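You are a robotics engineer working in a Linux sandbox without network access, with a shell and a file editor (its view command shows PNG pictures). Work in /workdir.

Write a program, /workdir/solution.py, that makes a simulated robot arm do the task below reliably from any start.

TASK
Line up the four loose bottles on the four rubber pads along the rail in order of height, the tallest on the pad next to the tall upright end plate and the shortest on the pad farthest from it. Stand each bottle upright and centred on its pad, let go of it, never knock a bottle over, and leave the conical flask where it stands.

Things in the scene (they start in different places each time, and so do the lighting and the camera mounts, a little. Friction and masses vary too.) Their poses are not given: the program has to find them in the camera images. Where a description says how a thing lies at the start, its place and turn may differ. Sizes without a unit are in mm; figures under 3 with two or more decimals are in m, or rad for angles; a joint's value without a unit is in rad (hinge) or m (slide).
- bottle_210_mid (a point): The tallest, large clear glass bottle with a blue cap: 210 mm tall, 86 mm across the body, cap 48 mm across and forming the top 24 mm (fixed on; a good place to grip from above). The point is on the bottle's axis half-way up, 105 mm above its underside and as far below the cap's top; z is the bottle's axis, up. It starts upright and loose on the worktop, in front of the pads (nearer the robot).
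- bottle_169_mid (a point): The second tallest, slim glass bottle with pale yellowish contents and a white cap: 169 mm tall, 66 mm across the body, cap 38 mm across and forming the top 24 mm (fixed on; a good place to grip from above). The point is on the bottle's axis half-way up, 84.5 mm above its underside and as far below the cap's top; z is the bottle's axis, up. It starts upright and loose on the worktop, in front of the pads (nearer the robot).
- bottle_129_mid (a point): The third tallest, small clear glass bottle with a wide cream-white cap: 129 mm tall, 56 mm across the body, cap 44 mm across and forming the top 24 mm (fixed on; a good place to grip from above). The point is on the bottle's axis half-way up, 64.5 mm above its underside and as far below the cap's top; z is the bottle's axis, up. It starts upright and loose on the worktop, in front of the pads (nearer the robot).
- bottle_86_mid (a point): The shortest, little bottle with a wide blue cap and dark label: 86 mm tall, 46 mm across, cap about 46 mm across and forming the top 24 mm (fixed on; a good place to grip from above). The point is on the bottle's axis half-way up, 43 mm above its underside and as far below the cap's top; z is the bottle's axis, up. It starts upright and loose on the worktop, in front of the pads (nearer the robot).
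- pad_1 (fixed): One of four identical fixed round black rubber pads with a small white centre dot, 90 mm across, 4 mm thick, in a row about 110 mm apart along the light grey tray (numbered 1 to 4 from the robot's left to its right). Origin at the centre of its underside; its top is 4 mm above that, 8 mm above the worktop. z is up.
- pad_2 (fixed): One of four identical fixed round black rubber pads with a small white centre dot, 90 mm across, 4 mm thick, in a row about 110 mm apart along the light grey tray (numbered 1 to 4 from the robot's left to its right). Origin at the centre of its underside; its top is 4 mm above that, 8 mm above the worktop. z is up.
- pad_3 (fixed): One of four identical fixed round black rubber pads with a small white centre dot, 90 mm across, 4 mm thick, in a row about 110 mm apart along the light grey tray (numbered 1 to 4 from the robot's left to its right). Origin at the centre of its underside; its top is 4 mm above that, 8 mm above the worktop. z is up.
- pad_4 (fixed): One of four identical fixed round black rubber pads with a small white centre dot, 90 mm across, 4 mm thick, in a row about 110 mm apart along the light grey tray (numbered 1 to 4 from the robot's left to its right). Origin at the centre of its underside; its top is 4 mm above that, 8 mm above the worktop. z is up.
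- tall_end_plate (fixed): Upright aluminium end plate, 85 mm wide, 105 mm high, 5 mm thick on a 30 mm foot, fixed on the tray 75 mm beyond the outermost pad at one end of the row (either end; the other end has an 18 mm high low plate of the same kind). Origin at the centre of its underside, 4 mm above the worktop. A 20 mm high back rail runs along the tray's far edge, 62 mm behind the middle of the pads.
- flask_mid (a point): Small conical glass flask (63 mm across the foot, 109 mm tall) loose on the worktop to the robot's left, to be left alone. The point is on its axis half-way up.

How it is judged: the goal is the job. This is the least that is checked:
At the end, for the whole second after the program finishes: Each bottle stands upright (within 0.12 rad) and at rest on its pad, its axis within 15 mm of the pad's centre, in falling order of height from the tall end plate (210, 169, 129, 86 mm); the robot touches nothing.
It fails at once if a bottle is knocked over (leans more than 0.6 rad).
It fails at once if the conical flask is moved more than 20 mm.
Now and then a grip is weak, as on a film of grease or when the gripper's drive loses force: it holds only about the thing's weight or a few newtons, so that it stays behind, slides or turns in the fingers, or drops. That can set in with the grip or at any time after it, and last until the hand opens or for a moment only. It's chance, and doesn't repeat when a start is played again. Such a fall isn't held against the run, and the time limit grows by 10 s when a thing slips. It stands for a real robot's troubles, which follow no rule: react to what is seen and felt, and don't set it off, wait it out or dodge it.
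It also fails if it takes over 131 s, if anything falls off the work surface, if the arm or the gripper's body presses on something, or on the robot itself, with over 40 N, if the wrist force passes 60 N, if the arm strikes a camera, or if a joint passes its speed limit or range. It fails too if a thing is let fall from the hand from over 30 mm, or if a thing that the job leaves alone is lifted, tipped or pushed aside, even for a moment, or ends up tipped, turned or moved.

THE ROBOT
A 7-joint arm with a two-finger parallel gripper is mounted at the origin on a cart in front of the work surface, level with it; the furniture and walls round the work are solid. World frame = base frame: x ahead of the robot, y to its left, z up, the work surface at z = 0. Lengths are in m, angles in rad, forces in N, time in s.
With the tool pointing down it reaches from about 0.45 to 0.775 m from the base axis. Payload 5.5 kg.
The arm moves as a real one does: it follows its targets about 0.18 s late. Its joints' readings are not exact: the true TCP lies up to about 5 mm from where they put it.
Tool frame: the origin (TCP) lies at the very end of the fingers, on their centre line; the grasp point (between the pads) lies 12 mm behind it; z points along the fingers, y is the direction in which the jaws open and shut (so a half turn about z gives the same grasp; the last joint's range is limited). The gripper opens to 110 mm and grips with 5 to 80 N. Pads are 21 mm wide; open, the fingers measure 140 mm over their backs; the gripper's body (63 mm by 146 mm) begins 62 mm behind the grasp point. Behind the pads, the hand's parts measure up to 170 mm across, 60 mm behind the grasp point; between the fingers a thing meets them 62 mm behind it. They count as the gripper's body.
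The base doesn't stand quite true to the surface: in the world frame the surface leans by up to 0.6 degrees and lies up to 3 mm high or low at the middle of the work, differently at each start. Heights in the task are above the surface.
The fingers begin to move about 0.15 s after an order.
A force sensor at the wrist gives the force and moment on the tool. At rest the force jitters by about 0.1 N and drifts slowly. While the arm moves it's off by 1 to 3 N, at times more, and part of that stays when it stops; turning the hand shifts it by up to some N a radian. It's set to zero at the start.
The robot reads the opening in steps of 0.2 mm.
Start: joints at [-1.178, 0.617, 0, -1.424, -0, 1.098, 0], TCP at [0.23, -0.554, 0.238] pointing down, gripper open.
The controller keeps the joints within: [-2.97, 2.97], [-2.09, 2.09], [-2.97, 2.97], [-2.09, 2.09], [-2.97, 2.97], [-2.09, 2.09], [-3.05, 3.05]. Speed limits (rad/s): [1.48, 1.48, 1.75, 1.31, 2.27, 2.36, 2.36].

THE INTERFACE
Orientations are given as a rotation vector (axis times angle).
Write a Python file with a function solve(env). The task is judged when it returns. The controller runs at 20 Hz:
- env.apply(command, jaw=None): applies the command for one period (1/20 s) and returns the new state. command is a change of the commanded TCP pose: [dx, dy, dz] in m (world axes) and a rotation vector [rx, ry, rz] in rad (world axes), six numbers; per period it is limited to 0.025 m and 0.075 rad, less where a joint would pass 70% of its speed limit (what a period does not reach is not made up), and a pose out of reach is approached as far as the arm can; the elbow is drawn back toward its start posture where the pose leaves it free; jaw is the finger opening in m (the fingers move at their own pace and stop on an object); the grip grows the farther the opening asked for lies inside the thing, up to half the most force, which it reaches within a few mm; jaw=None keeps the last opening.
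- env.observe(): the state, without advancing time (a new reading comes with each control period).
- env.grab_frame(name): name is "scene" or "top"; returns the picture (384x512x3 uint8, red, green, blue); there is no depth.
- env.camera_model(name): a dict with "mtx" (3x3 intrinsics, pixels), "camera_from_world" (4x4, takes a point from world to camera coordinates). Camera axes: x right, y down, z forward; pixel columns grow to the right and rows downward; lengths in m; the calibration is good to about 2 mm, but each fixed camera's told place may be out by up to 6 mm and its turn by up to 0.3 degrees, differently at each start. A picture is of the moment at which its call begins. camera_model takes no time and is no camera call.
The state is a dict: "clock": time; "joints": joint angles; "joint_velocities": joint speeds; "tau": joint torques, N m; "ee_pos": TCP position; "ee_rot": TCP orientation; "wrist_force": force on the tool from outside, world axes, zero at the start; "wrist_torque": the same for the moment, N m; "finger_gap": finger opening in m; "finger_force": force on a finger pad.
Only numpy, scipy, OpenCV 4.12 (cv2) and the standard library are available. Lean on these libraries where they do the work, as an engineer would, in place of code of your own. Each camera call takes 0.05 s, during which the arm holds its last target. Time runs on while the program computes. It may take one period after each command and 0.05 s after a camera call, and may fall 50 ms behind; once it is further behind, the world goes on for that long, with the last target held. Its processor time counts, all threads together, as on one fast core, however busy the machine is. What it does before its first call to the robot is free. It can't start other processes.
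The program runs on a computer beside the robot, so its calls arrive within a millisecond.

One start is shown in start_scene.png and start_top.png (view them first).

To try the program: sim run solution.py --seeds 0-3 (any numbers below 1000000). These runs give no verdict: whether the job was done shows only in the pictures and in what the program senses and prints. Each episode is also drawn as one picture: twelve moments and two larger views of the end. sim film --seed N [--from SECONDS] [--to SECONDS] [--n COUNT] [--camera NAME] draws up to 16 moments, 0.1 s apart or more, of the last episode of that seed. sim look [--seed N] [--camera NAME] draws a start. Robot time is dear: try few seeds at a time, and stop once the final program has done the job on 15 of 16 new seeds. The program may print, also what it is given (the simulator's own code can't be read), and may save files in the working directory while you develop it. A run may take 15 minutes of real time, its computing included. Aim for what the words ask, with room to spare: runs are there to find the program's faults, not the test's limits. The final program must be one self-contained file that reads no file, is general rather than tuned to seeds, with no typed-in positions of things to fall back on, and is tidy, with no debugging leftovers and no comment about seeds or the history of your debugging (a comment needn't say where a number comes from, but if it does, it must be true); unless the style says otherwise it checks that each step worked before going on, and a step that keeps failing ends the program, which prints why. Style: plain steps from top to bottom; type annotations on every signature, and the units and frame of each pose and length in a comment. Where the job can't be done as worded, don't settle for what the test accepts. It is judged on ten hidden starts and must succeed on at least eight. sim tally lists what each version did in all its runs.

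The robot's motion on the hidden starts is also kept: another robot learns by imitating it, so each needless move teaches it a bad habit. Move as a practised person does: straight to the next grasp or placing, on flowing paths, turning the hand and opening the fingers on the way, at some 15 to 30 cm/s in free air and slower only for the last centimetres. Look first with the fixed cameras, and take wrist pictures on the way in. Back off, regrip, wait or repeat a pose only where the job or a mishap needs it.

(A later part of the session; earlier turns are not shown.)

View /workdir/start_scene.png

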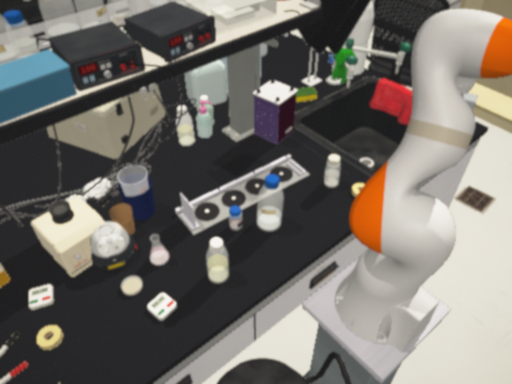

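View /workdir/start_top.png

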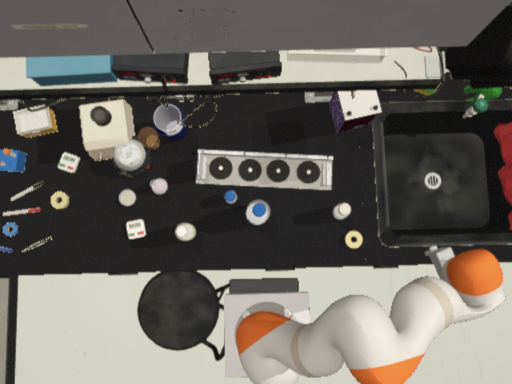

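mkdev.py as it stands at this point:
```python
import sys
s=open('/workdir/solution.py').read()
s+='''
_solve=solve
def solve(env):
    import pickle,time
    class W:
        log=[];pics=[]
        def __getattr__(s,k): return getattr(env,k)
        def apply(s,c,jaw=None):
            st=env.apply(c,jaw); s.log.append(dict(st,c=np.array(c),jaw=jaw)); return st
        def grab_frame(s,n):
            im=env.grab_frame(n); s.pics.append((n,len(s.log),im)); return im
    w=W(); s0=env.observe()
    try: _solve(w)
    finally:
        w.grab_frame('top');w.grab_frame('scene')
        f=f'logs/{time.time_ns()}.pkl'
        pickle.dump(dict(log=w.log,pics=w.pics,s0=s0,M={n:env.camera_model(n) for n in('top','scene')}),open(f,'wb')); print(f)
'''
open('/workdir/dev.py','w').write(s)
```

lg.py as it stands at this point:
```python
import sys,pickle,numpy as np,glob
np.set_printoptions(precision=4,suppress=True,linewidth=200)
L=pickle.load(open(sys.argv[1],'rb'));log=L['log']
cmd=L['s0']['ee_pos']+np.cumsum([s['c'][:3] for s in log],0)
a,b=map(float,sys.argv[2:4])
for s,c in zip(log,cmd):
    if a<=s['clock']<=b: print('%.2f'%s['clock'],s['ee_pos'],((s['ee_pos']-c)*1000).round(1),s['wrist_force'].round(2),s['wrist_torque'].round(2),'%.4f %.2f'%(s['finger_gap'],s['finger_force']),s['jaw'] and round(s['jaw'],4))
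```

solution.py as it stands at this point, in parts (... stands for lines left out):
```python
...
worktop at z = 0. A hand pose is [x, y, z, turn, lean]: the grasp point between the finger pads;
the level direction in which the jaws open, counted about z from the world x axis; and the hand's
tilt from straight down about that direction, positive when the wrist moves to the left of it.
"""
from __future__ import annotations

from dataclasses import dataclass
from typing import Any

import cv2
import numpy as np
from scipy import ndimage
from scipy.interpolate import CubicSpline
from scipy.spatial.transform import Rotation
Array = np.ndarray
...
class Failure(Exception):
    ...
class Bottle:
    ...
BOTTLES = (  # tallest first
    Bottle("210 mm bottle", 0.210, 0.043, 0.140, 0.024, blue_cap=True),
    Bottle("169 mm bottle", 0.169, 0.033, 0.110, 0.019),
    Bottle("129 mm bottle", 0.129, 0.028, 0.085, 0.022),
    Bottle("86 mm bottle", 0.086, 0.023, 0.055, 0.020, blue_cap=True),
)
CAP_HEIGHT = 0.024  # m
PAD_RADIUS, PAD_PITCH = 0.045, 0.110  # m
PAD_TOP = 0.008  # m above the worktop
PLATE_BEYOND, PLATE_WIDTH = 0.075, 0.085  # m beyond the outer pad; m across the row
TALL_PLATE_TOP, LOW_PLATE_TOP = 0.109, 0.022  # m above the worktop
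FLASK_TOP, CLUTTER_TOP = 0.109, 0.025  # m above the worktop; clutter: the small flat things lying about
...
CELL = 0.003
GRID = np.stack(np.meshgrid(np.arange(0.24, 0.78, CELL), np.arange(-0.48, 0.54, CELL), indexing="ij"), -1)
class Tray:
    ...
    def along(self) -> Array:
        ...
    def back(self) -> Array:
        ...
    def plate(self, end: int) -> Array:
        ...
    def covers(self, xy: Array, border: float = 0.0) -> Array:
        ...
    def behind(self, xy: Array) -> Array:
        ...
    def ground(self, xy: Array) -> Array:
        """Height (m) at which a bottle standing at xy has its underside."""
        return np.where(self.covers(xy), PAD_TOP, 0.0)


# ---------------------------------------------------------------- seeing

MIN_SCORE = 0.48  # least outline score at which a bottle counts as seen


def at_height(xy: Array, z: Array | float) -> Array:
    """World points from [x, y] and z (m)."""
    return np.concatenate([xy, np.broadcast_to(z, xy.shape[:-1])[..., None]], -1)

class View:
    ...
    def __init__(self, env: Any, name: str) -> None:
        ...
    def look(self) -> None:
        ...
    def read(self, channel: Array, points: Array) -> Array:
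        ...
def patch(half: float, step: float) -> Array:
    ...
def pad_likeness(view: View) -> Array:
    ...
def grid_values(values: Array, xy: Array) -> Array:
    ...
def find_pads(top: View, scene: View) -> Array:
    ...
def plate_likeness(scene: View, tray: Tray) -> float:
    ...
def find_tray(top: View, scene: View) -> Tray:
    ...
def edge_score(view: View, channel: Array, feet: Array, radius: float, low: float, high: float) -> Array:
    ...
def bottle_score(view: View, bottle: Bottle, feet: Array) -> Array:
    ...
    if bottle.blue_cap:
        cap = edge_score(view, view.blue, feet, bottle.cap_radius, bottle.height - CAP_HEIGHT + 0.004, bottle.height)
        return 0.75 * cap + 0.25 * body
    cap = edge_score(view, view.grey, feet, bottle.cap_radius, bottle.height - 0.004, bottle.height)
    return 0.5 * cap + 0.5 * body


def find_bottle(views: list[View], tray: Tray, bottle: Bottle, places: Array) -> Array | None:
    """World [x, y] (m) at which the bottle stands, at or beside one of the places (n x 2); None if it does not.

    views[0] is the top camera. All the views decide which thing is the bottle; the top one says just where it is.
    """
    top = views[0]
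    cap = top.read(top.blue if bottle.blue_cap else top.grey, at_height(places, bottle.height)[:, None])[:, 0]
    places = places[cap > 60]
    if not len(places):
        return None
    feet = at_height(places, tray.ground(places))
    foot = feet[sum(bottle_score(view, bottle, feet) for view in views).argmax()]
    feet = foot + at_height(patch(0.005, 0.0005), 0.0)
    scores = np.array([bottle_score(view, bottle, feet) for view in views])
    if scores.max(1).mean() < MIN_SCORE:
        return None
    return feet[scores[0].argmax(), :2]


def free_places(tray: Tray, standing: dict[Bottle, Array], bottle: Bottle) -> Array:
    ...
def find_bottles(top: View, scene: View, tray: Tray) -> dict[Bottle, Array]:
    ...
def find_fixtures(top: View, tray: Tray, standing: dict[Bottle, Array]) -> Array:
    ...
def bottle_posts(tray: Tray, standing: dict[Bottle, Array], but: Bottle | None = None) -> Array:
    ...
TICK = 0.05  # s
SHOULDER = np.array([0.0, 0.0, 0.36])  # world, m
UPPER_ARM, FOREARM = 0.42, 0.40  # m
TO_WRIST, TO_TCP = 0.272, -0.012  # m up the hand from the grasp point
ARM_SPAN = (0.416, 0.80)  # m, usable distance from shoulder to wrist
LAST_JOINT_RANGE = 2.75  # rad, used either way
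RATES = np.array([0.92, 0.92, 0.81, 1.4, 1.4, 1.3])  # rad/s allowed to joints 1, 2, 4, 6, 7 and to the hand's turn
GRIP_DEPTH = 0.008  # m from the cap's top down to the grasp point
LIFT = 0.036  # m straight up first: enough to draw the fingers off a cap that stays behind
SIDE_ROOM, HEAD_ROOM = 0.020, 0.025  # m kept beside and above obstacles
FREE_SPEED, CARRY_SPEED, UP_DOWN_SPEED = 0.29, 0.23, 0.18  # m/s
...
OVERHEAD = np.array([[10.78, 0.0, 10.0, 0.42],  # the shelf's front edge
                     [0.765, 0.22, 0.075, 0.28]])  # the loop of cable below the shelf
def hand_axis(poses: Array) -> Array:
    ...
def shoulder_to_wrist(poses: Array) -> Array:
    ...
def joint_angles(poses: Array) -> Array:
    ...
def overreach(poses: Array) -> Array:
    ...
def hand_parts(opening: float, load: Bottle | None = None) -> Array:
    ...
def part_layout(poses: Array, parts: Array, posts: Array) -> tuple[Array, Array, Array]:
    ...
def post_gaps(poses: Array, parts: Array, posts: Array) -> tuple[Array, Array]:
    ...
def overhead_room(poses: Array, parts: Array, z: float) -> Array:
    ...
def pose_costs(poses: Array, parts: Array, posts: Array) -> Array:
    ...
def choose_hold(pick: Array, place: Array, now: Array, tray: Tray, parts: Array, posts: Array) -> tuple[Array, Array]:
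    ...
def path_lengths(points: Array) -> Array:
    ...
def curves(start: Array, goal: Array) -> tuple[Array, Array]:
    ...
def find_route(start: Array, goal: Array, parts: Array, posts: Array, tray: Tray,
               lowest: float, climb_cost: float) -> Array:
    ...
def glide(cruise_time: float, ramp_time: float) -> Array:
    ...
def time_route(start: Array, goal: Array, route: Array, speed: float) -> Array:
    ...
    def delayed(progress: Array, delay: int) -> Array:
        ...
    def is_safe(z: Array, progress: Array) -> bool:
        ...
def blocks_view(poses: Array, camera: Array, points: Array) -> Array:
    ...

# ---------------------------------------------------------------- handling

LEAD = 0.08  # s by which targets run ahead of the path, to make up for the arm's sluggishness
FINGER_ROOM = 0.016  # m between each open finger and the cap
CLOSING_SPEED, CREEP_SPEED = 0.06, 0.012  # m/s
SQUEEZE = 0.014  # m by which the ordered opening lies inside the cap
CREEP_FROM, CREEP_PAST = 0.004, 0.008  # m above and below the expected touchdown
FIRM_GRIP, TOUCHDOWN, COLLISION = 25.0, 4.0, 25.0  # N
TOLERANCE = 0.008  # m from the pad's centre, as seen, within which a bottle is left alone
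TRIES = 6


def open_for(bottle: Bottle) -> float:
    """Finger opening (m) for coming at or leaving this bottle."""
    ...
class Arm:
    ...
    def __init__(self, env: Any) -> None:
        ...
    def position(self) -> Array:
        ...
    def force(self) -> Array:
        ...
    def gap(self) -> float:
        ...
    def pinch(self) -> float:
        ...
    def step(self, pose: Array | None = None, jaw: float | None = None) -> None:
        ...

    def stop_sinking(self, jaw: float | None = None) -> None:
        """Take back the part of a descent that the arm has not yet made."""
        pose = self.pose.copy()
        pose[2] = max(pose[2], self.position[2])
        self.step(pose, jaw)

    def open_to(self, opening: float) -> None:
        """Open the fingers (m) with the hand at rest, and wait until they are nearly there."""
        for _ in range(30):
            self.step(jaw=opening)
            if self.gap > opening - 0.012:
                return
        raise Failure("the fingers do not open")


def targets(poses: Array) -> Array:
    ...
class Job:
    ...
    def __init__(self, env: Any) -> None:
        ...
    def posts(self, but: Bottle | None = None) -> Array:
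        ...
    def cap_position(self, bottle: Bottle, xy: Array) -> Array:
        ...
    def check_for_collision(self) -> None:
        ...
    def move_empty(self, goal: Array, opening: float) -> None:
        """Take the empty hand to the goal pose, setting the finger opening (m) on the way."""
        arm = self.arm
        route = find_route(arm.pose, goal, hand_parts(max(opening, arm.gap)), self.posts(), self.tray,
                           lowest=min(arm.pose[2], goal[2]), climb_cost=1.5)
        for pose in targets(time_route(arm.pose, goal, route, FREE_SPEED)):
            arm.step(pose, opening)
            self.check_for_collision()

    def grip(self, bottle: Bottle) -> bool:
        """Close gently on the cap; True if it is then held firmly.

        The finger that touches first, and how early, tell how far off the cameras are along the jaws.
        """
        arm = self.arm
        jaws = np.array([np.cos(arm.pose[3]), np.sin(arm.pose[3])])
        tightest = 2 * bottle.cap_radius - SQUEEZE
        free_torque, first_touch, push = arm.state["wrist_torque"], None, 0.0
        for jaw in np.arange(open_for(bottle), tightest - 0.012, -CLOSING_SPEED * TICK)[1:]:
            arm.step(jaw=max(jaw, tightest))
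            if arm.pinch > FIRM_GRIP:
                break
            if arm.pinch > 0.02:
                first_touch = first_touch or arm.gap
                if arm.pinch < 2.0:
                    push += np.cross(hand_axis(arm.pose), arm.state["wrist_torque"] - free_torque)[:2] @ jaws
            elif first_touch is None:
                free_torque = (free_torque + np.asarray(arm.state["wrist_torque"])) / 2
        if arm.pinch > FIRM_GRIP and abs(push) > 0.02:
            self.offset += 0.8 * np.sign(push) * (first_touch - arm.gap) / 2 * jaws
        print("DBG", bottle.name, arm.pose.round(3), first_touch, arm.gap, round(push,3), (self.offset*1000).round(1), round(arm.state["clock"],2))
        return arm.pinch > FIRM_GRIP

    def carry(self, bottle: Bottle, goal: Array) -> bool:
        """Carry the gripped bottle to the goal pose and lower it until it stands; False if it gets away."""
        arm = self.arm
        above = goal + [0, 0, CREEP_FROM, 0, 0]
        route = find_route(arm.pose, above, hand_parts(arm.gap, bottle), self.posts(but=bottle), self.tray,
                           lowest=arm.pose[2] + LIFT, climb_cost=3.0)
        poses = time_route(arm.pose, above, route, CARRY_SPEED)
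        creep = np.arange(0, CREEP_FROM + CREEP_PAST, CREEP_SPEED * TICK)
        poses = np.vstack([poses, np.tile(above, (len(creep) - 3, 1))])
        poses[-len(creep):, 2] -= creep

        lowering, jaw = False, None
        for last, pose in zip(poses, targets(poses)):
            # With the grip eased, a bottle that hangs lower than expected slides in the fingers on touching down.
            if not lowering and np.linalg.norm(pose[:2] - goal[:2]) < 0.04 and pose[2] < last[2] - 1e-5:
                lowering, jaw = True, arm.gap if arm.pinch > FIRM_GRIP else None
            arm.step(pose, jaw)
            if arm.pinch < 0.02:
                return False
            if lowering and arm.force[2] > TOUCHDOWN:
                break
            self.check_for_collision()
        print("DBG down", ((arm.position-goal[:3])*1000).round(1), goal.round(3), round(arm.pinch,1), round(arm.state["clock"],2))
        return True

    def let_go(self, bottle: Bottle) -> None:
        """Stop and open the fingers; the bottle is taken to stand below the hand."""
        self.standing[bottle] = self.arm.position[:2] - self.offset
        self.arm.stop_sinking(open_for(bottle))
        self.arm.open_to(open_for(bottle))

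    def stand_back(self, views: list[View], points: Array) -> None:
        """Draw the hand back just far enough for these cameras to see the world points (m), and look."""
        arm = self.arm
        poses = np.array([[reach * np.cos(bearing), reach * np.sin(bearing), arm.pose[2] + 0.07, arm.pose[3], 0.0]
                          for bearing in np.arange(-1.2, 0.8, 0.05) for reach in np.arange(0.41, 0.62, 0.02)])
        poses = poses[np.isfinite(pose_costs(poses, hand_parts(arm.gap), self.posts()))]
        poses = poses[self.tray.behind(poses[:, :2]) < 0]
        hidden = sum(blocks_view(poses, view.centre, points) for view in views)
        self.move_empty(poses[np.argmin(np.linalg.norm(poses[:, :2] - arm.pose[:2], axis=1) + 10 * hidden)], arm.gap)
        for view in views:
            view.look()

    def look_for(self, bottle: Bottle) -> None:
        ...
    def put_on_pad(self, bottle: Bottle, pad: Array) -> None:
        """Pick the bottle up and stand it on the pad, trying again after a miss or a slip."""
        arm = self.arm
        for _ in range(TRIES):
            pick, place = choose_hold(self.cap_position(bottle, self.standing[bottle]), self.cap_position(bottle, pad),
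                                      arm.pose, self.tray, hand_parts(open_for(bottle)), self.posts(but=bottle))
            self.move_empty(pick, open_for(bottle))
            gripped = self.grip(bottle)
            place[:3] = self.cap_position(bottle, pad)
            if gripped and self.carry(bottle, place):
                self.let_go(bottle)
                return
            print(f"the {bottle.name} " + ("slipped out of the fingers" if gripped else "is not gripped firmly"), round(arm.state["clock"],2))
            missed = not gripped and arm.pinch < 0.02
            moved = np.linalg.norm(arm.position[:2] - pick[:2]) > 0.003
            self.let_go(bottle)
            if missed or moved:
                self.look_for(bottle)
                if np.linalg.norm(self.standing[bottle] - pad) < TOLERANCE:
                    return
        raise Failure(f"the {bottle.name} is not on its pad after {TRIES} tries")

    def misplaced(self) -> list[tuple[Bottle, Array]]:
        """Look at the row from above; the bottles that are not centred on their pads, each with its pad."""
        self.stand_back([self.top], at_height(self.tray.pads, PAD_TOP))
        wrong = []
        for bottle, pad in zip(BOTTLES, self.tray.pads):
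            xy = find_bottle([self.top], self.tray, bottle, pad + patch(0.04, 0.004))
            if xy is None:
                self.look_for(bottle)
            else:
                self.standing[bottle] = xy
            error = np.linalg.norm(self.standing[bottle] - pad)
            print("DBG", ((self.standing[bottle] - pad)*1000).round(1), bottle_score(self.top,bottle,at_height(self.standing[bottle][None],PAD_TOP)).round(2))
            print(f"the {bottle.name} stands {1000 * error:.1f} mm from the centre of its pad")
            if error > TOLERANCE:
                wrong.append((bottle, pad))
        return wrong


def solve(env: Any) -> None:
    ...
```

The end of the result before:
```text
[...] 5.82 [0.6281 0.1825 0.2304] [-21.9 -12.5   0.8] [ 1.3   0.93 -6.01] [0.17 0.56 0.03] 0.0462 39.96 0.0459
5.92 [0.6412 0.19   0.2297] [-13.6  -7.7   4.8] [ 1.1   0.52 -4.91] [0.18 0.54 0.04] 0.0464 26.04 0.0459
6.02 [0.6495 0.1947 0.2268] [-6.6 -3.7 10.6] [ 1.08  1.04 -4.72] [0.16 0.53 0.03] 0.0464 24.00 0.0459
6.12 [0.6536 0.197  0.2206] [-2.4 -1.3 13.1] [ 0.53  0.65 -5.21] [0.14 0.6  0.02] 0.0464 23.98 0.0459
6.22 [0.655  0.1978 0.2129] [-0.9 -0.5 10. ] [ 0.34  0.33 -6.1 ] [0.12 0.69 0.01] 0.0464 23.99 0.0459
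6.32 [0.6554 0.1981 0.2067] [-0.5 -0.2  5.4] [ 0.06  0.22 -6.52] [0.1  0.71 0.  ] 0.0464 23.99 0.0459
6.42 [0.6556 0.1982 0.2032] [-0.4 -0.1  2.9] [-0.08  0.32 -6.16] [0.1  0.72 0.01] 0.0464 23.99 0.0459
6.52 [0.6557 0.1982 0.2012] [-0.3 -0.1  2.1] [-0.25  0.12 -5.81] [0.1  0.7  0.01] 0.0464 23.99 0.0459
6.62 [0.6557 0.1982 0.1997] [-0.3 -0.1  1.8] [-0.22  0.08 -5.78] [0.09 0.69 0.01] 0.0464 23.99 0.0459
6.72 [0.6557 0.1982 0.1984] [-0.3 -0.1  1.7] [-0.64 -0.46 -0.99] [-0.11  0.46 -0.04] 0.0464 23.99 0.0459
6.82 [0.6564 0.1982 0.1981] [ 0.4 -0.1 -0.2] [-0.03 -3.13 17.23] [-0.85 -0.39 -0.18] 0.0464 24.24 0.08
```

```bash
cd /workdir; python3 - <<'E'
s=open('solution.py').read()
def rep(a,b):
    global s
    assert s.count(a)==1,a
    s=s.replace(a,b)
rep("MIN_SCORE = 0.48  # least outline score at which a bottle counts as seen","MIN_SCORE, MIN_SCORE_ON_PAD = 0.52, 0.44  # least outline score to find a bottle, and to confirm it on its pad")
rep("def find_bottle(views: list[View], tray: Tray, bottle: Bottle, places: Array) -> Array | None:","def find_bottle(views: list[View], tray: Tray, bottle: Bottle, places: Array,\n                min_score: float = MIN_SCORE) -> Array | None:")
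rep("""the top one says just where it is.
""","""the top one says just where it is,
    and decides alone if the bottle is hidden from the others.
""")
rep("""    if scores.max(1).mean() < MIN_SCORE:
        return None
    return feet[scores[0].argmax(), :2]""","""    if scores.max(1).mean() >= min_score:
        return feet[scores[0].argmax(), :2]
    return find_bottle([top], tray, bottle, places, min_score + 0.08) if len(views) > 1 else None""")
rep("pad + patch(0.04, 0.004))","pad + patch(0.016, 0.004), MIN_SCORE_ON_PAD)")
rep("""        route = find_route(arm.pose, goal, hand_parts(max(opening, arm.gap)), self.posts(), self.tray,
                           lowest=min(arm.pose[2], goal[2]), climb_cost=1.5)
        for pose in targets(time_route(arm.pose, goal, route, FREE_SPEED)):
""","""        way = goal - arm.pose
        if np.linalg.norm(way[:2]) < 0.010 and abs(way[3:]).max() < 0.01:  # the fingers are over the cap already
            poses = arm.pose + np.outer(glide(abs(way[2]) / UP_DOWN_SPEED, 0.55 if abs(way).max() > 0.001 else TICK), way)
        else:
            route = find_route(arm.pose, goal, hand_parts(max(opening, arm.gap)), self.posts(), self.tray,
                               lowest=min(arm.pose[2], goal[2]), climb_cost=1.5)
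            poses = time_route(arm.pose, goal, route, FREE_SPEED)
        for pose in targets(poses):
""")
rep("""tell how far off the cameras are along the jaws.
""","""tell how far off the cameras are along the jaws. That corrects
        later moves only: this bottle's foot stays where it is when its cap is nudged, so its error cancels.
""")
a=s.index("        above = goal + [0, 0, CREEP_FROM");b=s.index('        print("DBG down"')
s=s[:a]+'''        route = find_route(arm.pose, goal, hand_parts(arm.gap, bottle), self.posts(but=bottle), self.tray,
                           lowest=arm.pose[2] + LIFT, climb_cost=3.0)
        way = targets(time_route(arm.pose, goal + [0, 0, CREEP_FROM / 2, 0, 0], route, CARRY_SPEED))
        deepest = goal - [0, 0, CREEP_PAST, 0, 0]
        creep_from, held_gap, lowering, jaw = CREEP_FROM, 0.0, False, None
        for tick, pose in enumerate(chain(way, repeat(deepest))):
            if arm.pose[2] <= deepest[2]:
                break
            if not lowering:
                held_gap = arm.gap if tick < 4 else held_gap
                if arm.pinch < FIRM_GRIP or arm.gap < held_gap - 0.0003:  # it may have slid down in the fingers
                    if creep_from == CREEP_FROM: print("DBG slid", round(arm.state["clock"],2), round(arm.pinch,1), arm.gap, held_gap, tick)
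                    creep_from = CREEP_AFTER_SLIP
                if np.linalg.norm(pose[:2] - goal[:2]) < 0.015 and pose[2] < arm.pose[2] - 1e-5:
                    # With the grip eased, a bottle that touches down early slides in the fingers instead of jamming.
                    lowering, jaw = True, arm.gap if creep_from == CREEP_FROM else None
            creep_z = min(goal[2] + creep_from, arm.pose[2] - CREEP_SPEED * TICK)
            arm.step(np.array([*pose[:2], max(pose[2], creep_z), *pose[3:]]), jaw)
            if arm.pinch < TOUCHING:
                print("DBG lost", tick, len(way), arm.position.round(3))
                return False
            if lowering and arm.force[2] > TOUCHDOWN:
                break
            self.check_for_collision()
'''+s[b:]
rep("        if arm.pose[2] <= deepest[2]:","        if tick >= len(way) and arm.pose[2] <= deepest[2]:")
rep("from typing import Any","from itertools import chain, repeat\nfrom typing import Any")
rep("CREEP_FROM, CREEP_PAST = 0.004, 0.008  # m above and below the expected touchdown","CREEP_FROM, CREEP_AFTER_SLIP = 0.004, 0.022  # m above the expected touchdown at which the slow descent begins\nCREEP_PAST = 0.010  # m below the expected touchdown at which it ends")
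rep("FIRM_GRIP, TOUCHDOWN, COLLISION = 25.0, 4.0, 25.0  # N","TOUCHING, FIRM_GRIP = 0.02, 25.0  # N on a finger pad\nTOUCHDOWN, COLLISION = 4.0, 25.0  # N at the wrist")
rep("arm.pinch > 0.02","arm.pinch > TOUCHING")
a=s.index("    def let_go");b=s.index("    def stand_back");s=s[:a]+s[b:]
rep('''    def open_to(self, opening: float) -> None:
        """Open the fingers (m) with the hand at rest, and wait until they are nearly there."""
''','''    def let_go(self, opening: float) -> None:
        """Stop the hand, open the fingers (m) and wait until they are nearly there."""
        self.stop_sinking(opening)
''')
a=s.index("            place[:3] = self.cap_position");b=s.index('        raise Failure(f"the {bottle.name} is not on its pad after')
s=s[:a]+'''            placed = gripped and self.carry(bottle, place)
            missed, moved = not gripped and arm.pinch < TOUCHING, arm.position[:2] - pick[:2]
            arm.let_go(open_for(bottle))
            if placed:
                self.standing[bottle] = pad
                return
            print(f"the {bottle.name} " + ("slipped out of the fingers" if gripped else "is not gripped firmly"))
            self.standing[bottle] = self.standing[bottle] + moved
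            if missed or np.linalg.norm(moved) > 0.005:
                self.look_for(bottle)
                if np.linalg.norm(self.standing[bottle] - pad) < TOLERANCE:
                    return
'''+s[b:]
open('solution.py','w').write(s)
E
python3 mkdev.py; sim run dev.py --seeds 2-7
```

```text
seed 2: ran (28.17 s, 0.12 s of it while the program computed)
  peaks (forces smoothed over 0.04 s; joint_speed as a share of its limit): {'wrist_N': 21.0, 'joint_speed': 0.6}
  printed:
    DBG 210 mm bottle [0.477 0.101 0.202 1.46  0.279] 0.060543 0.046221 -1.17 [-0.6 -5.7] 4.47
    DBG down [ 0.  -0.  -0.2] [0.653 0.204 0.21  1.46  0.279] 17.0 6.83
    DBG 169 mm bottle [ 0.501  0.261  0.161 -0.024  0.   ] 0.038626 0.037323999999999996 -0.118 [-1.2 -5.7] 10.68
    DBG down [-0.1 -0.  -1.5] [ 0.645  0.087  0.169 -0.024  0.   ] 16.2 13.22
    DBG 129 mm bottle [ 0.482 -0.06   0.121 -0.024  0.   ] 0.044702 0.042098 -0.1 [-2.2 -5.7] 16.32
    DBG slid 16.62 40.0 0.041664 0.042098 6
    DBG down [-0.  -0.   5.4] [ 0.643 -0.023  0.129 -0.024  0.   ] 40.1 19.23
    DBG 86 mm bottle [ 0.395 -0.133  0.078 -0.024  0.   ] 0.043616999999999996 0.038409 0.065 [-0.1 -5.7] 22.48
    DBG down [-0.  -0.  -0.8] [ 0.643 -0.133  0.086 -0.024  0.   ] 16.4 25.07
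    DBG [2.  0.5] [0.77]
    the 210 mm bottle stands 2.1 mm from the centre of its pad
    DBG [-0.5 -2. ] [0.64]
    the 169 mm bottle stands 2.1 mm from the centre of its pad
    DBG [-1.5 -1.5] [0.7]
    the 129 mm bottle stands 2.1 mm from the centre of its pad
    DBG [0. 0.] [0.86]
    the 86 mm bottle stands 0.0 mm from the centre of its pad
    done: all four bottles stand on their pads
    logs/1799215808463866645.pkl
seed 3: ran (26.32 s, 0.17 s of it while the program computed)
  peaks (forces smoothed over 0.04 s; joint_speed as a share of its limit): {'wrist_N': 23.52, 'joint_speed': 0.59}
  printed:
    DBG 210 mm bottle [0.466 0.017 0.202 0.075 0.   ] 0.051646 0.046003999999999996 -0.136 [-2.3 -0.2] 4.22
    DBG down [-0.1  0.   3.3] [ 0.632 -0.181  0.21   0.075  0.   ] 17.2 6.58
    DBG 169 mm bottle [ 0.468 -0.203  0.161  0.075  0.   ] None 0.037107 0.0 [-2.3 -0.2] 9.53
    DBG down [ 0.1 -0.   1.1] [ 0.624 -0.072  0.169  0.075  0.   ] 15.6 12.03
    DBG 129 mm bottle [0.49  0.206 0.121 0.075 0.   ] 0.047522999999999996 0.042315 -0.146 [-4.3 -0.3] 15.38
    DBG down [-0.1  0.   0.3] [0.62  0.033 0.129 0.075 0.   ] 14.2 17.73
    DBG 86 mm bottle [ 0.496 -0.091  0.078  0.075  0.   ] None 0.037974999999999995 0.0 [-4.3 -0.3] 20.68
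    DBG down [0. 0. 1.] [0.603 0.145 0.086 0.075 0.   ] 18.1 23.23
    DBG [-0.5 -3. ] [0.63]
    the 210 mm bottle stands 3.0 mm from the centre of its pad
    DBG [0.5 0.5] [0.46]
    the 169 mm bottle stands 0.7 mm from the centre of its pad
    DBG [-3. -2.] [0.62]
    the 129 mm bottle stands 3.6 mm from the centre of its pad
    DBG [0.5 2. ] [0.84]
    the 86 mm bottle stands 2.1 mm from the centre of its pad
    done: all four bottles stand on their pads
    logs/1799215803468299773.pkl
seed 4: ran (29.44 s, 0.09 s of it while the program computed)
  peaks (forces smoothed over 0.04 s; joint_speed as a share of its limit): {'wrist_N': 20.19, 'joint_speed': 0.58}
  printed:
    DBG 210 mm bottle [0.417 0.086 0.202 0.065 0.   ] 0.048608 0.046438 0.144 [0.9 0.1] 4.29
    DBG down [-0.   0.1 -2.6] [ 0.677 -0.127  0.21   0.065  0.   ] 14.7 7.39
    DBG 169 mm bottle [0.504 0.228 0.161 0.065 0.   ] 0.038626 0.037541 0.0 [0.9 0.1] 11.09
    DBG down [ 0.1 -0.  -1.3] [ 0.667 -0.02   0.169  0.065  0.   ] 19.1 13.94
    DBG 129 mm bottle [ 0.532 -0.112  0.121  0.065 -0.105] 0.044702 0.042532 -0.021 [ 0. -0.] 16.89
    DBG down [-0.  0. -2.] [ 0.665  0.088  0.129  0.065 -0.105] 18.6 19.64
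    DBG 86 mm bottle [ 0.522 -0.357  0.078  0.763  0.349] 0.049692999999999994 0.042532 0.159 [2.1 2. ] 23.64
    DBG down [-0.  0. -2.] [0.656 0.195 0.086 0.763 0.349] 21.9 27.79
    stopped: there is no clear route to [0.535 0.292 0.154]
    logs/1799215810707359713.pkl
seed 5: ran (28.59 s, 0.14 s of it while the program computed)
  peaks (forces smoothed over 0.04 s; joint_speed as a share of its limit): {'wrist_N': 26.52, 'joint_speed': 0.57}
  printed:
    DBG 210 mm bottle [0.395 0.229 0.202 0.096 0.   ] 0.054683999999999996 0.046221 -0.494 [-3.4 -0.3] 4.84
    DBG down [ 0.  -0.1 -4.8] [ 0.611 -0.181  0.21   0.096  0.   ] 16.3 8.79
    DBG 169 mm bottle [ 0.479 -0.258  0.161  0.096  0.   ] 0.041664 0.037107 0.136 [-1.6 -0.2] 11.69
    DBG down [0.1 0.1 1.2] [ 0.599 -0.068  0.169  0.096  0.   ] 15.5 14.09
    DBG 129 mm bottle [0.466 0.011 0.121 0.096 0.   ] 0.047522999999999996 0.042315 -0.217 [-3.6 -0.4] 16.94
    DBG down [ 0.   0.  -0.7] [0.587 0.041 0.129 0.096 0.   ] 16.3 18.99
    DBG 86 mm bottle [ 0.433 -0.096  0.078  0.096  0.   ] 0.040579 0.038409 0.052 [-2.8 -0.3] 22.04
    DBG down [ 0.1 -0.   1.1] [0.576 0.144 0.086 0.096 0.   ] 14.7 24.64
    DBG [-3.  -1.5] [0.64]
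    the 210 mm bottle stands 3.4 mm from the centre of its pad
    DBG [0.4 1.5] [0.42]
    the 169 mm bottle stands 1.6 mm from the centre of its pad
    DBG [-2.5  0.5] [0.71]
    the 129 mm bottle stands 2.5 mm from the centre of its pad
    DBG [2.  0.5] [0.45]
    the 86 mm bottle stands 2.1 mm from the centre of its pad
    done: all four bottles stand on their pads
    logs/1799215803381263408.pkl
seed 6: ran (31.68 s, 0.13 s of it while the program computed)
  peaks (forces smoothed over 0.04 s; joint_speed as a share of its limit): {'wrist_N': 25.19, 'joint_speed': 0.52}
  printed:
    DBG 210 mm bottle [ 0.463 -0.099  0.202 -0.327  0.   ] 0.057721999999999996 0.046654999999999995 -0.828 [-4.2  1.4] 3.78
    DBG down [ 0.  -0.  -2.3] [ 0.665  0.058  0.21  -0.327  0.   ] 18.8 6.53
    DBG 169 mm bottle [ 0.354 -0.351  0.161 -0.327  0.   ] 0.047522999999999996 0.037323999999999996 -0.372 [-8.1  2.7] 10.63
    DBG down [-0.1 -0.  -2.1] [ 0.623 -0.049  0.169 -0.327  0.   ] 17.4 13.98
    DBG 129 mm bottle [ 0.446  0.25   0.121 -0.327  0.   ] 0.047522999999999996 0.042532 0.218 [-6.2  2.1] 17.53
    DBG down [ 0.2 -0.1 -2.3] [ 0.584 -0.144  0.129 -0.327  0.   ] 17.8 21.08
    DBG 86 mm bottle [ 0.425  0.094  0.078 -0.327  0.   ] 0.046654999999999995 0.042532 -0.031 [-7.7  2.6] 24.38
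    DBG down [-0.  -0.  -2.5] [ 0.551 -0.257  0.086 -0.327  0.   ] 23.8 27.68
    DBG [ 2.5 -0.5] [0.66]
    the 210 mm bottle stands 2.5 mm from the centre of its pad
    stopped: the 169 mm bottle got away and is not seen standing; it has probably fallen over
    logs/1799215866088837756.pkl
seed 7: ran (31.78 s, 0.08 s of it while the program computed)
  peaks (forces smoothed over 0.04 s; joint_speed as a share of its limit): {'wrist_N': 35.58, 'joint_speed': 0.51}
  printed:
    DBG 210 mm bottle [ 0.467  0.016  0.202 -0.397 -0.105] 0.048608 0.046221 0.166 [ 0.9 -0.4] 4.13
    DBG down [-0.  0.  1.] [ 0.611  0.165  0.21  -0.397 -0.105] 15.6 6.38
    DBG 169 mm bottle [ 0.471 -0.11   0.161 -0.048 -0.   ] 0.038626 0.037541 0.0 [ 0.9 -0.4] 9.73
    DBG down [ 0.1 -0.   1.1] [ 0.609  0.05   0.169 -0.048  0.   ] 18.7 11.98
    DBG 129 mm bottle [ 0.515 -0.363  0.121 -0.048  0.   ] 0.044702 0.042315 -0.057 [-0.1 -0.3] 15.73
    DBG slid 15.93 18.7 0.042532 0.042315 4
    DBG lost 7 50 [ 0.515 -0.362  0.142]
    the 129 mm bottle slipped out of the fingers
    DBG 129 mm bottle [ 0.514 -0.362  0.121 -0.048  0.   ] None 0.042315 0.0 [-0.1 -0.3] 17.93
    DBG down [ 0.1 -0.   2.8] [ 0.595 -0.059  0.129 -0.048  0.   ] 19.5 20.53
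    DBG 86 mm bottle [ 0.482  0.236  0.078 -0.048  0.   ] 0.046654999999999995 0.041880999999999995 -0.033 [-2.  -0.2] 24.08
    DBG slid 25.08 0.3 0.039928 0.041880999999999995 20
    DBG down [ 0.1 -0.1  0.9] [ 0.595 -0.166  0.086 -0.048  0.   ] 43.6 28.73
    DBG [0. 4.] [0.62]
    the 210 mm bottle stands 4.0 mm from the centre of its pad
    DBG [-0.5  3.5] [0.44]
    the 169 mm bottle stands 3.5 mm from the centre of its pad
    DBG [-1.   1.5] [0.69]
    the 129 mm bottle stands 1.8 mm from the centre of its pad
    DBG [ 1.5 -3. ] [0.85]
    the 86 mm bottle stands 3.4 mm from the centre of its pad
    done: all four bottles stand on their pads
    logs/1799215877208051369.pkl
seed 2 drawn, picture: /workdir/pics/film_32_2.png
seed 3 drawn, picture: /workdir/pics/film_32_3.png
seed 4 drawn, picture: /workdir/pics/film_32_4.png
seed 5 drawn, picture: /workdir/pics/film_32_5.png
seed 6 drawn, picture: /workdir/pics/film_32_6.png
seed 7 drawn, picture: /workdir/pics/film_32_7.png
6 run
```

```bash
cd /workdir; python3 fin.py logs/1799215808463866645.pkl logs/1799215803468299773.pkl logs/1799215803381263408.pkl logs/1799215866088837756.pkl logs/1799215877208051369.pkl; python3 lg.py logs/1799215877208051369.pkl 24.8 25.7;echo; python3 lg.py logs/1799215808463866645.pkl 16.2 17.1
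```

View /workdir/pics/m.png

View /workdir/pics/film_32_6.png

```text
866645.pkl empty [0.09 0.41 0.36 0.1 ] [2.  0.5] 0.77 [ 2.5 -4.5] 0.77 | [-0.5 -2. ] 0.64 [ 1.5 -5. ] 0.71 | [-1.5 -1.5] 0.70 [ 0. -2.] 0.65 | [0.5 1. ] 0.86 [ 5.  -2.5] 0.59 |
299773.pkl empty [0.1  0.41 0.42 0.11] [-0.5 -3. ] 0.63 [-1.  -1.5] 0.22 | [0.5 0.5] 0.46 [ 0.  -0.5] 0.66 | [-3. -2.] 0.62 [ 0.5 -4.5] 0.58 | [0.5 2. ] 0.85 [-2.5  2.5] 0.39 |
263408.pkl empty [0.11 0.44 0.42 0.11] [-3.  -1.5] 0.63 [-1.5 -3. ] 0.67 | [0.5 1.5] 0.42 [ 1.5 -0.5] 0.62 | [-2.5  0.5] 0.71 [ 1.  -1.5] 0.56 | [2.  0.5] 0.44 [ 5.5 -4. ] 0.46 |
837756.pkl empty [0.11 0.38 0.38 0.09] [ 2.5 -0.5] 0.66 [ 2.5 -1.5] 0.66 | [15.   0.5] 0.39 [1.5 2. ] 0.62 | [-0.5 -4.5] 0.48 [  1. -10.] 0.55 | [ 1.5 -3. ] 0.74 [  5.  -10.5] 0.47 |
051369.pkl empty [0.11 0.4  0.4  0.12] [0. 4.] 0.62 [5.  0.5] 0.60 | [-0.5  3.5] 0.44 [2.  0.5] 0.64 | [-1.   1.5] 0.69 [ 0.5 -0.5] 0.55 | [ 1.5 -3.5] 0.85 [ 5.5 -4.5] 0.48 |
24.83 [0.4713 0.2022 0.1055] [10.3 32.7 -0.4] [-0.08  1.13 -0.49] [ 0.04 -0.    0.  ] 0.0419 35.69 None
24.88 [0.4684 0.1929 0.1057] [10.4 34.6 -0.3] [-0.25  0.45 -0.48] [ 0.03  0.   -0.01] 0.0419 35.69 None
24.93 [0.4656 0.1829 0.1059] [10.2 35.8 -0.1] [ 0.25  0.66 -1.13] [0.02 0.   0.01] 0.0419 35.69 None
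24.98 [0.4627 0.1725 0.1059] [ 9.8 36.5 -0.1] [ 0.02  0.37 -0.96] [-0.    0.02 -0.  ] 0.0419 35.69 None
25.03 [0.4599 0.1617 0.1059] [ 9.2 37.  -0. ] [-0.98  0.07 -1.41] [-0.01  0.02  0.  ] 0.0419 35.69 None
25.08 [0.4572 0.1508 0.106 ] [ 8.5 37.3 -0. ] [ 0.1  -0.19 -0.13] [-0.01 -0.08  0.  ] 0.0399 0.35 None
25.13 [0.4547 0.1398 0.106 ] [ 7.7 37.6 -0. ] [-0.67  0.15 -1.1 ] [-0.01  0.04 -0.  ] 0.0386 43.10 None
25.18 [0.4525 0.1286 0.106 ] [ 6.8 37.8  0. ] [-0.75  0.14 -0.98] [-0.01  0.03  0.01] 0.0386 43.11 None
25.23 [0.4505 0.1174 0.106 ] [ 5.8 38.   0. ] [-0.07 -0.18 -0.44] [-0.02  0.03  0.  ] 0.0386 43.11 None
25.28 [0.4488 0.1062 0.106 ] [ 4.7 38.2  0. ] [-0.18 -0.21 -0.45] [-0.01  0.03  0.  ] 0.0386 43.11 None
25.33 [0.4474 0.0948 0.106 ] [ 3.5 38.3  0. ] [-0.15  0.83 -1.39] [-0.01  0.03  0.  ] 0.0386 43.11 None
25.38 [0.4464 0.0835 0.106 ] [ 2.2 38.4  0. ] [ 0.35 -0.3  -1.05] [-0.02  0.03  0.  ] 0.0386 43.11 None
25.43 [0.4457 0.0721 0.106 ] [ 0.8 38.5  0. ] [-0.06 -0.64 -0.86] [-0.02  0.04  0.  ] 0.0386 43.11 None
25.48 [0.4454 0.0608 0.106 ] [-0.7 38.5  0. ] [ 0.11 -0.3  -0.96] [-0.01  0.03  0.  ] 0.0386 43.11 None
25.53 [0.4455 0.0494 0.106 ] [-2.3 38.4  0. ] [-0.46 -0.16 -0.61] [-0.01  0.04  0.  ] 0.0386 43.11 None
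25.58 [0.4462 0.0381 0.106 ] [-4.  38.3  0. ] [-0.39 -0.26 -0.08] [-0.02  0.05 -0.  ] 0.0386 43.11 None
25.63 [0.4471 0.0268 0.106 ] [-5.8 38.1  0. ] [-0.34 -0.36 -0.53] [-0.02  0.05  0.01] 0.0386 43.11 None
25.68 [0.4487 0.0155 0.106 ] [-7.7 37.8  0. ] [ 0.21 -0.27 -0.39] [-0.02  0.05  0.  ] 0.0386 43.11 None

16.23 [ 0.4823 -0.0597  0.109 ] [-0. -0. -0.] [-0.28 -0.11  0.32] [-0.01  0.   -0.  ] 0.0475 0.00 0.037
16.27 [ 0.4823 -0.0597  0.109 ] [-0. -0. -0.] [-0.69 -0.29  0.56] [ 0.    0.1  -0.01] 0.0447 0.23 0.034
16.32 [ 0.4823 -0.0597  0.109 ] [-0.1 -0.  -0. ] [-0.71 -0.11  1.05] [-0.01  0.19 -0.01] 0.0421 40.03 0.031
16.38 [ 0.4823 -0.0597  0.109 ] [-0.1  0.  -1.6] [-0.68 -0.19  0.28] [-0.02  0.16 -0.01] 0.0421 40.00 None
16.43 [ 0.4822 -0.0597  0.1092] [-0.1  0.  -4.4] [ 0.09 -0.04 -2.98] [-0.01 -0.   -0.  ] 0.0421 39.99 None
16.48 [ 0.4822 -0.0597  0.11  ] [-0.1  0.  -8.7] [ 0.09 -0.28 -3.66] [-0.01  0.01 -0.  ] 0.0421 39.99 None
16.52 [ 0.4822 -0.0597  0.1118] [ -0.3  -0.  -13.8] [ 0.06 -0.55 -3.54] [ 0.    0.01 -0.  ] 0.0423 28.21 None
16.57 [ 0.4822 -0.0597  0.1149] [ -0.7  -0.1 -18.2] [-1.02 -0.03 -5.77] [0.1  0.09 0.01] 0.0419 40.06 None
16.62 [ 0.4823 -0.0596  0.1195] [ -1.8  -0.3 -20.6] [-0.47 -0.23 -3.93] [-0.09  0.04 -0.01] 0.0417 39.95 None
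16.68 [ 0.4827 -0.0595  0.1251] [ -3.6  -0.8 -20.1] [-0.97 -0.22 -3.1 ] [ 0.    0.05 -0.01] 0.0417 39.95 None
16.73 [ 0.4835 -0.0594  0.131 ] [ -6.4  -1.4 -17.1] [-1.37 -0.75 -2.33] [-0.    0.07 -0.  ] 0.0417 39.95 None
16.77 [ 0.4849 -0.0591  0.1366] [ -9.9  -2.3 -12.7] [-1.58 -0.64 -1.58] [-0.04  0.09 -0.  ] 0.0417 39.95 None
16.82 [ 0.4873 -0.0586  0.1411] [-14.2  -3.3  -8.3] [-1.79 -0.52 -0.93] [-0.01  0.11 -0.01] 0.0417 39.96 None
16.88 [ 0.4908 -0.0578  0.1443] [-18.9  -4.4  -4.9] [-1.81 -0.88 -0.93] [-0.03  0.12 -0.01] 0.0417 39.96 None
16.93 [ 0.4956 -0.0568  0.1463] [-23.6  -5.5  -2.7] [-1.88 -0.72 -1.08] [-0.03  0.13 -0.  ] 0.0417 39.96 None
16.98 [ 0.5017 -0.0554  0.1474] [-27.9  -6.5  -1.6] [-1.54 -0.61 -2.2 ] [-0.03  0.15  0.  ] 0.0417 39.95 None
17.02 [ 0.5092 -0.0537  0.1481] [-31.5  -7.4  -0.9] [-0.84 -0.47 -2.15] [-0.02  0.12 -0.01] 0.0417 39.95 None
17.07 [ 0.5179 -0.0518  0.1485] [-34.3  -8.1  -0.5] [-0.7   0.09 -2.1 ] [-0.02  0.09 -0.  ] 0.0417 39.95 None
```

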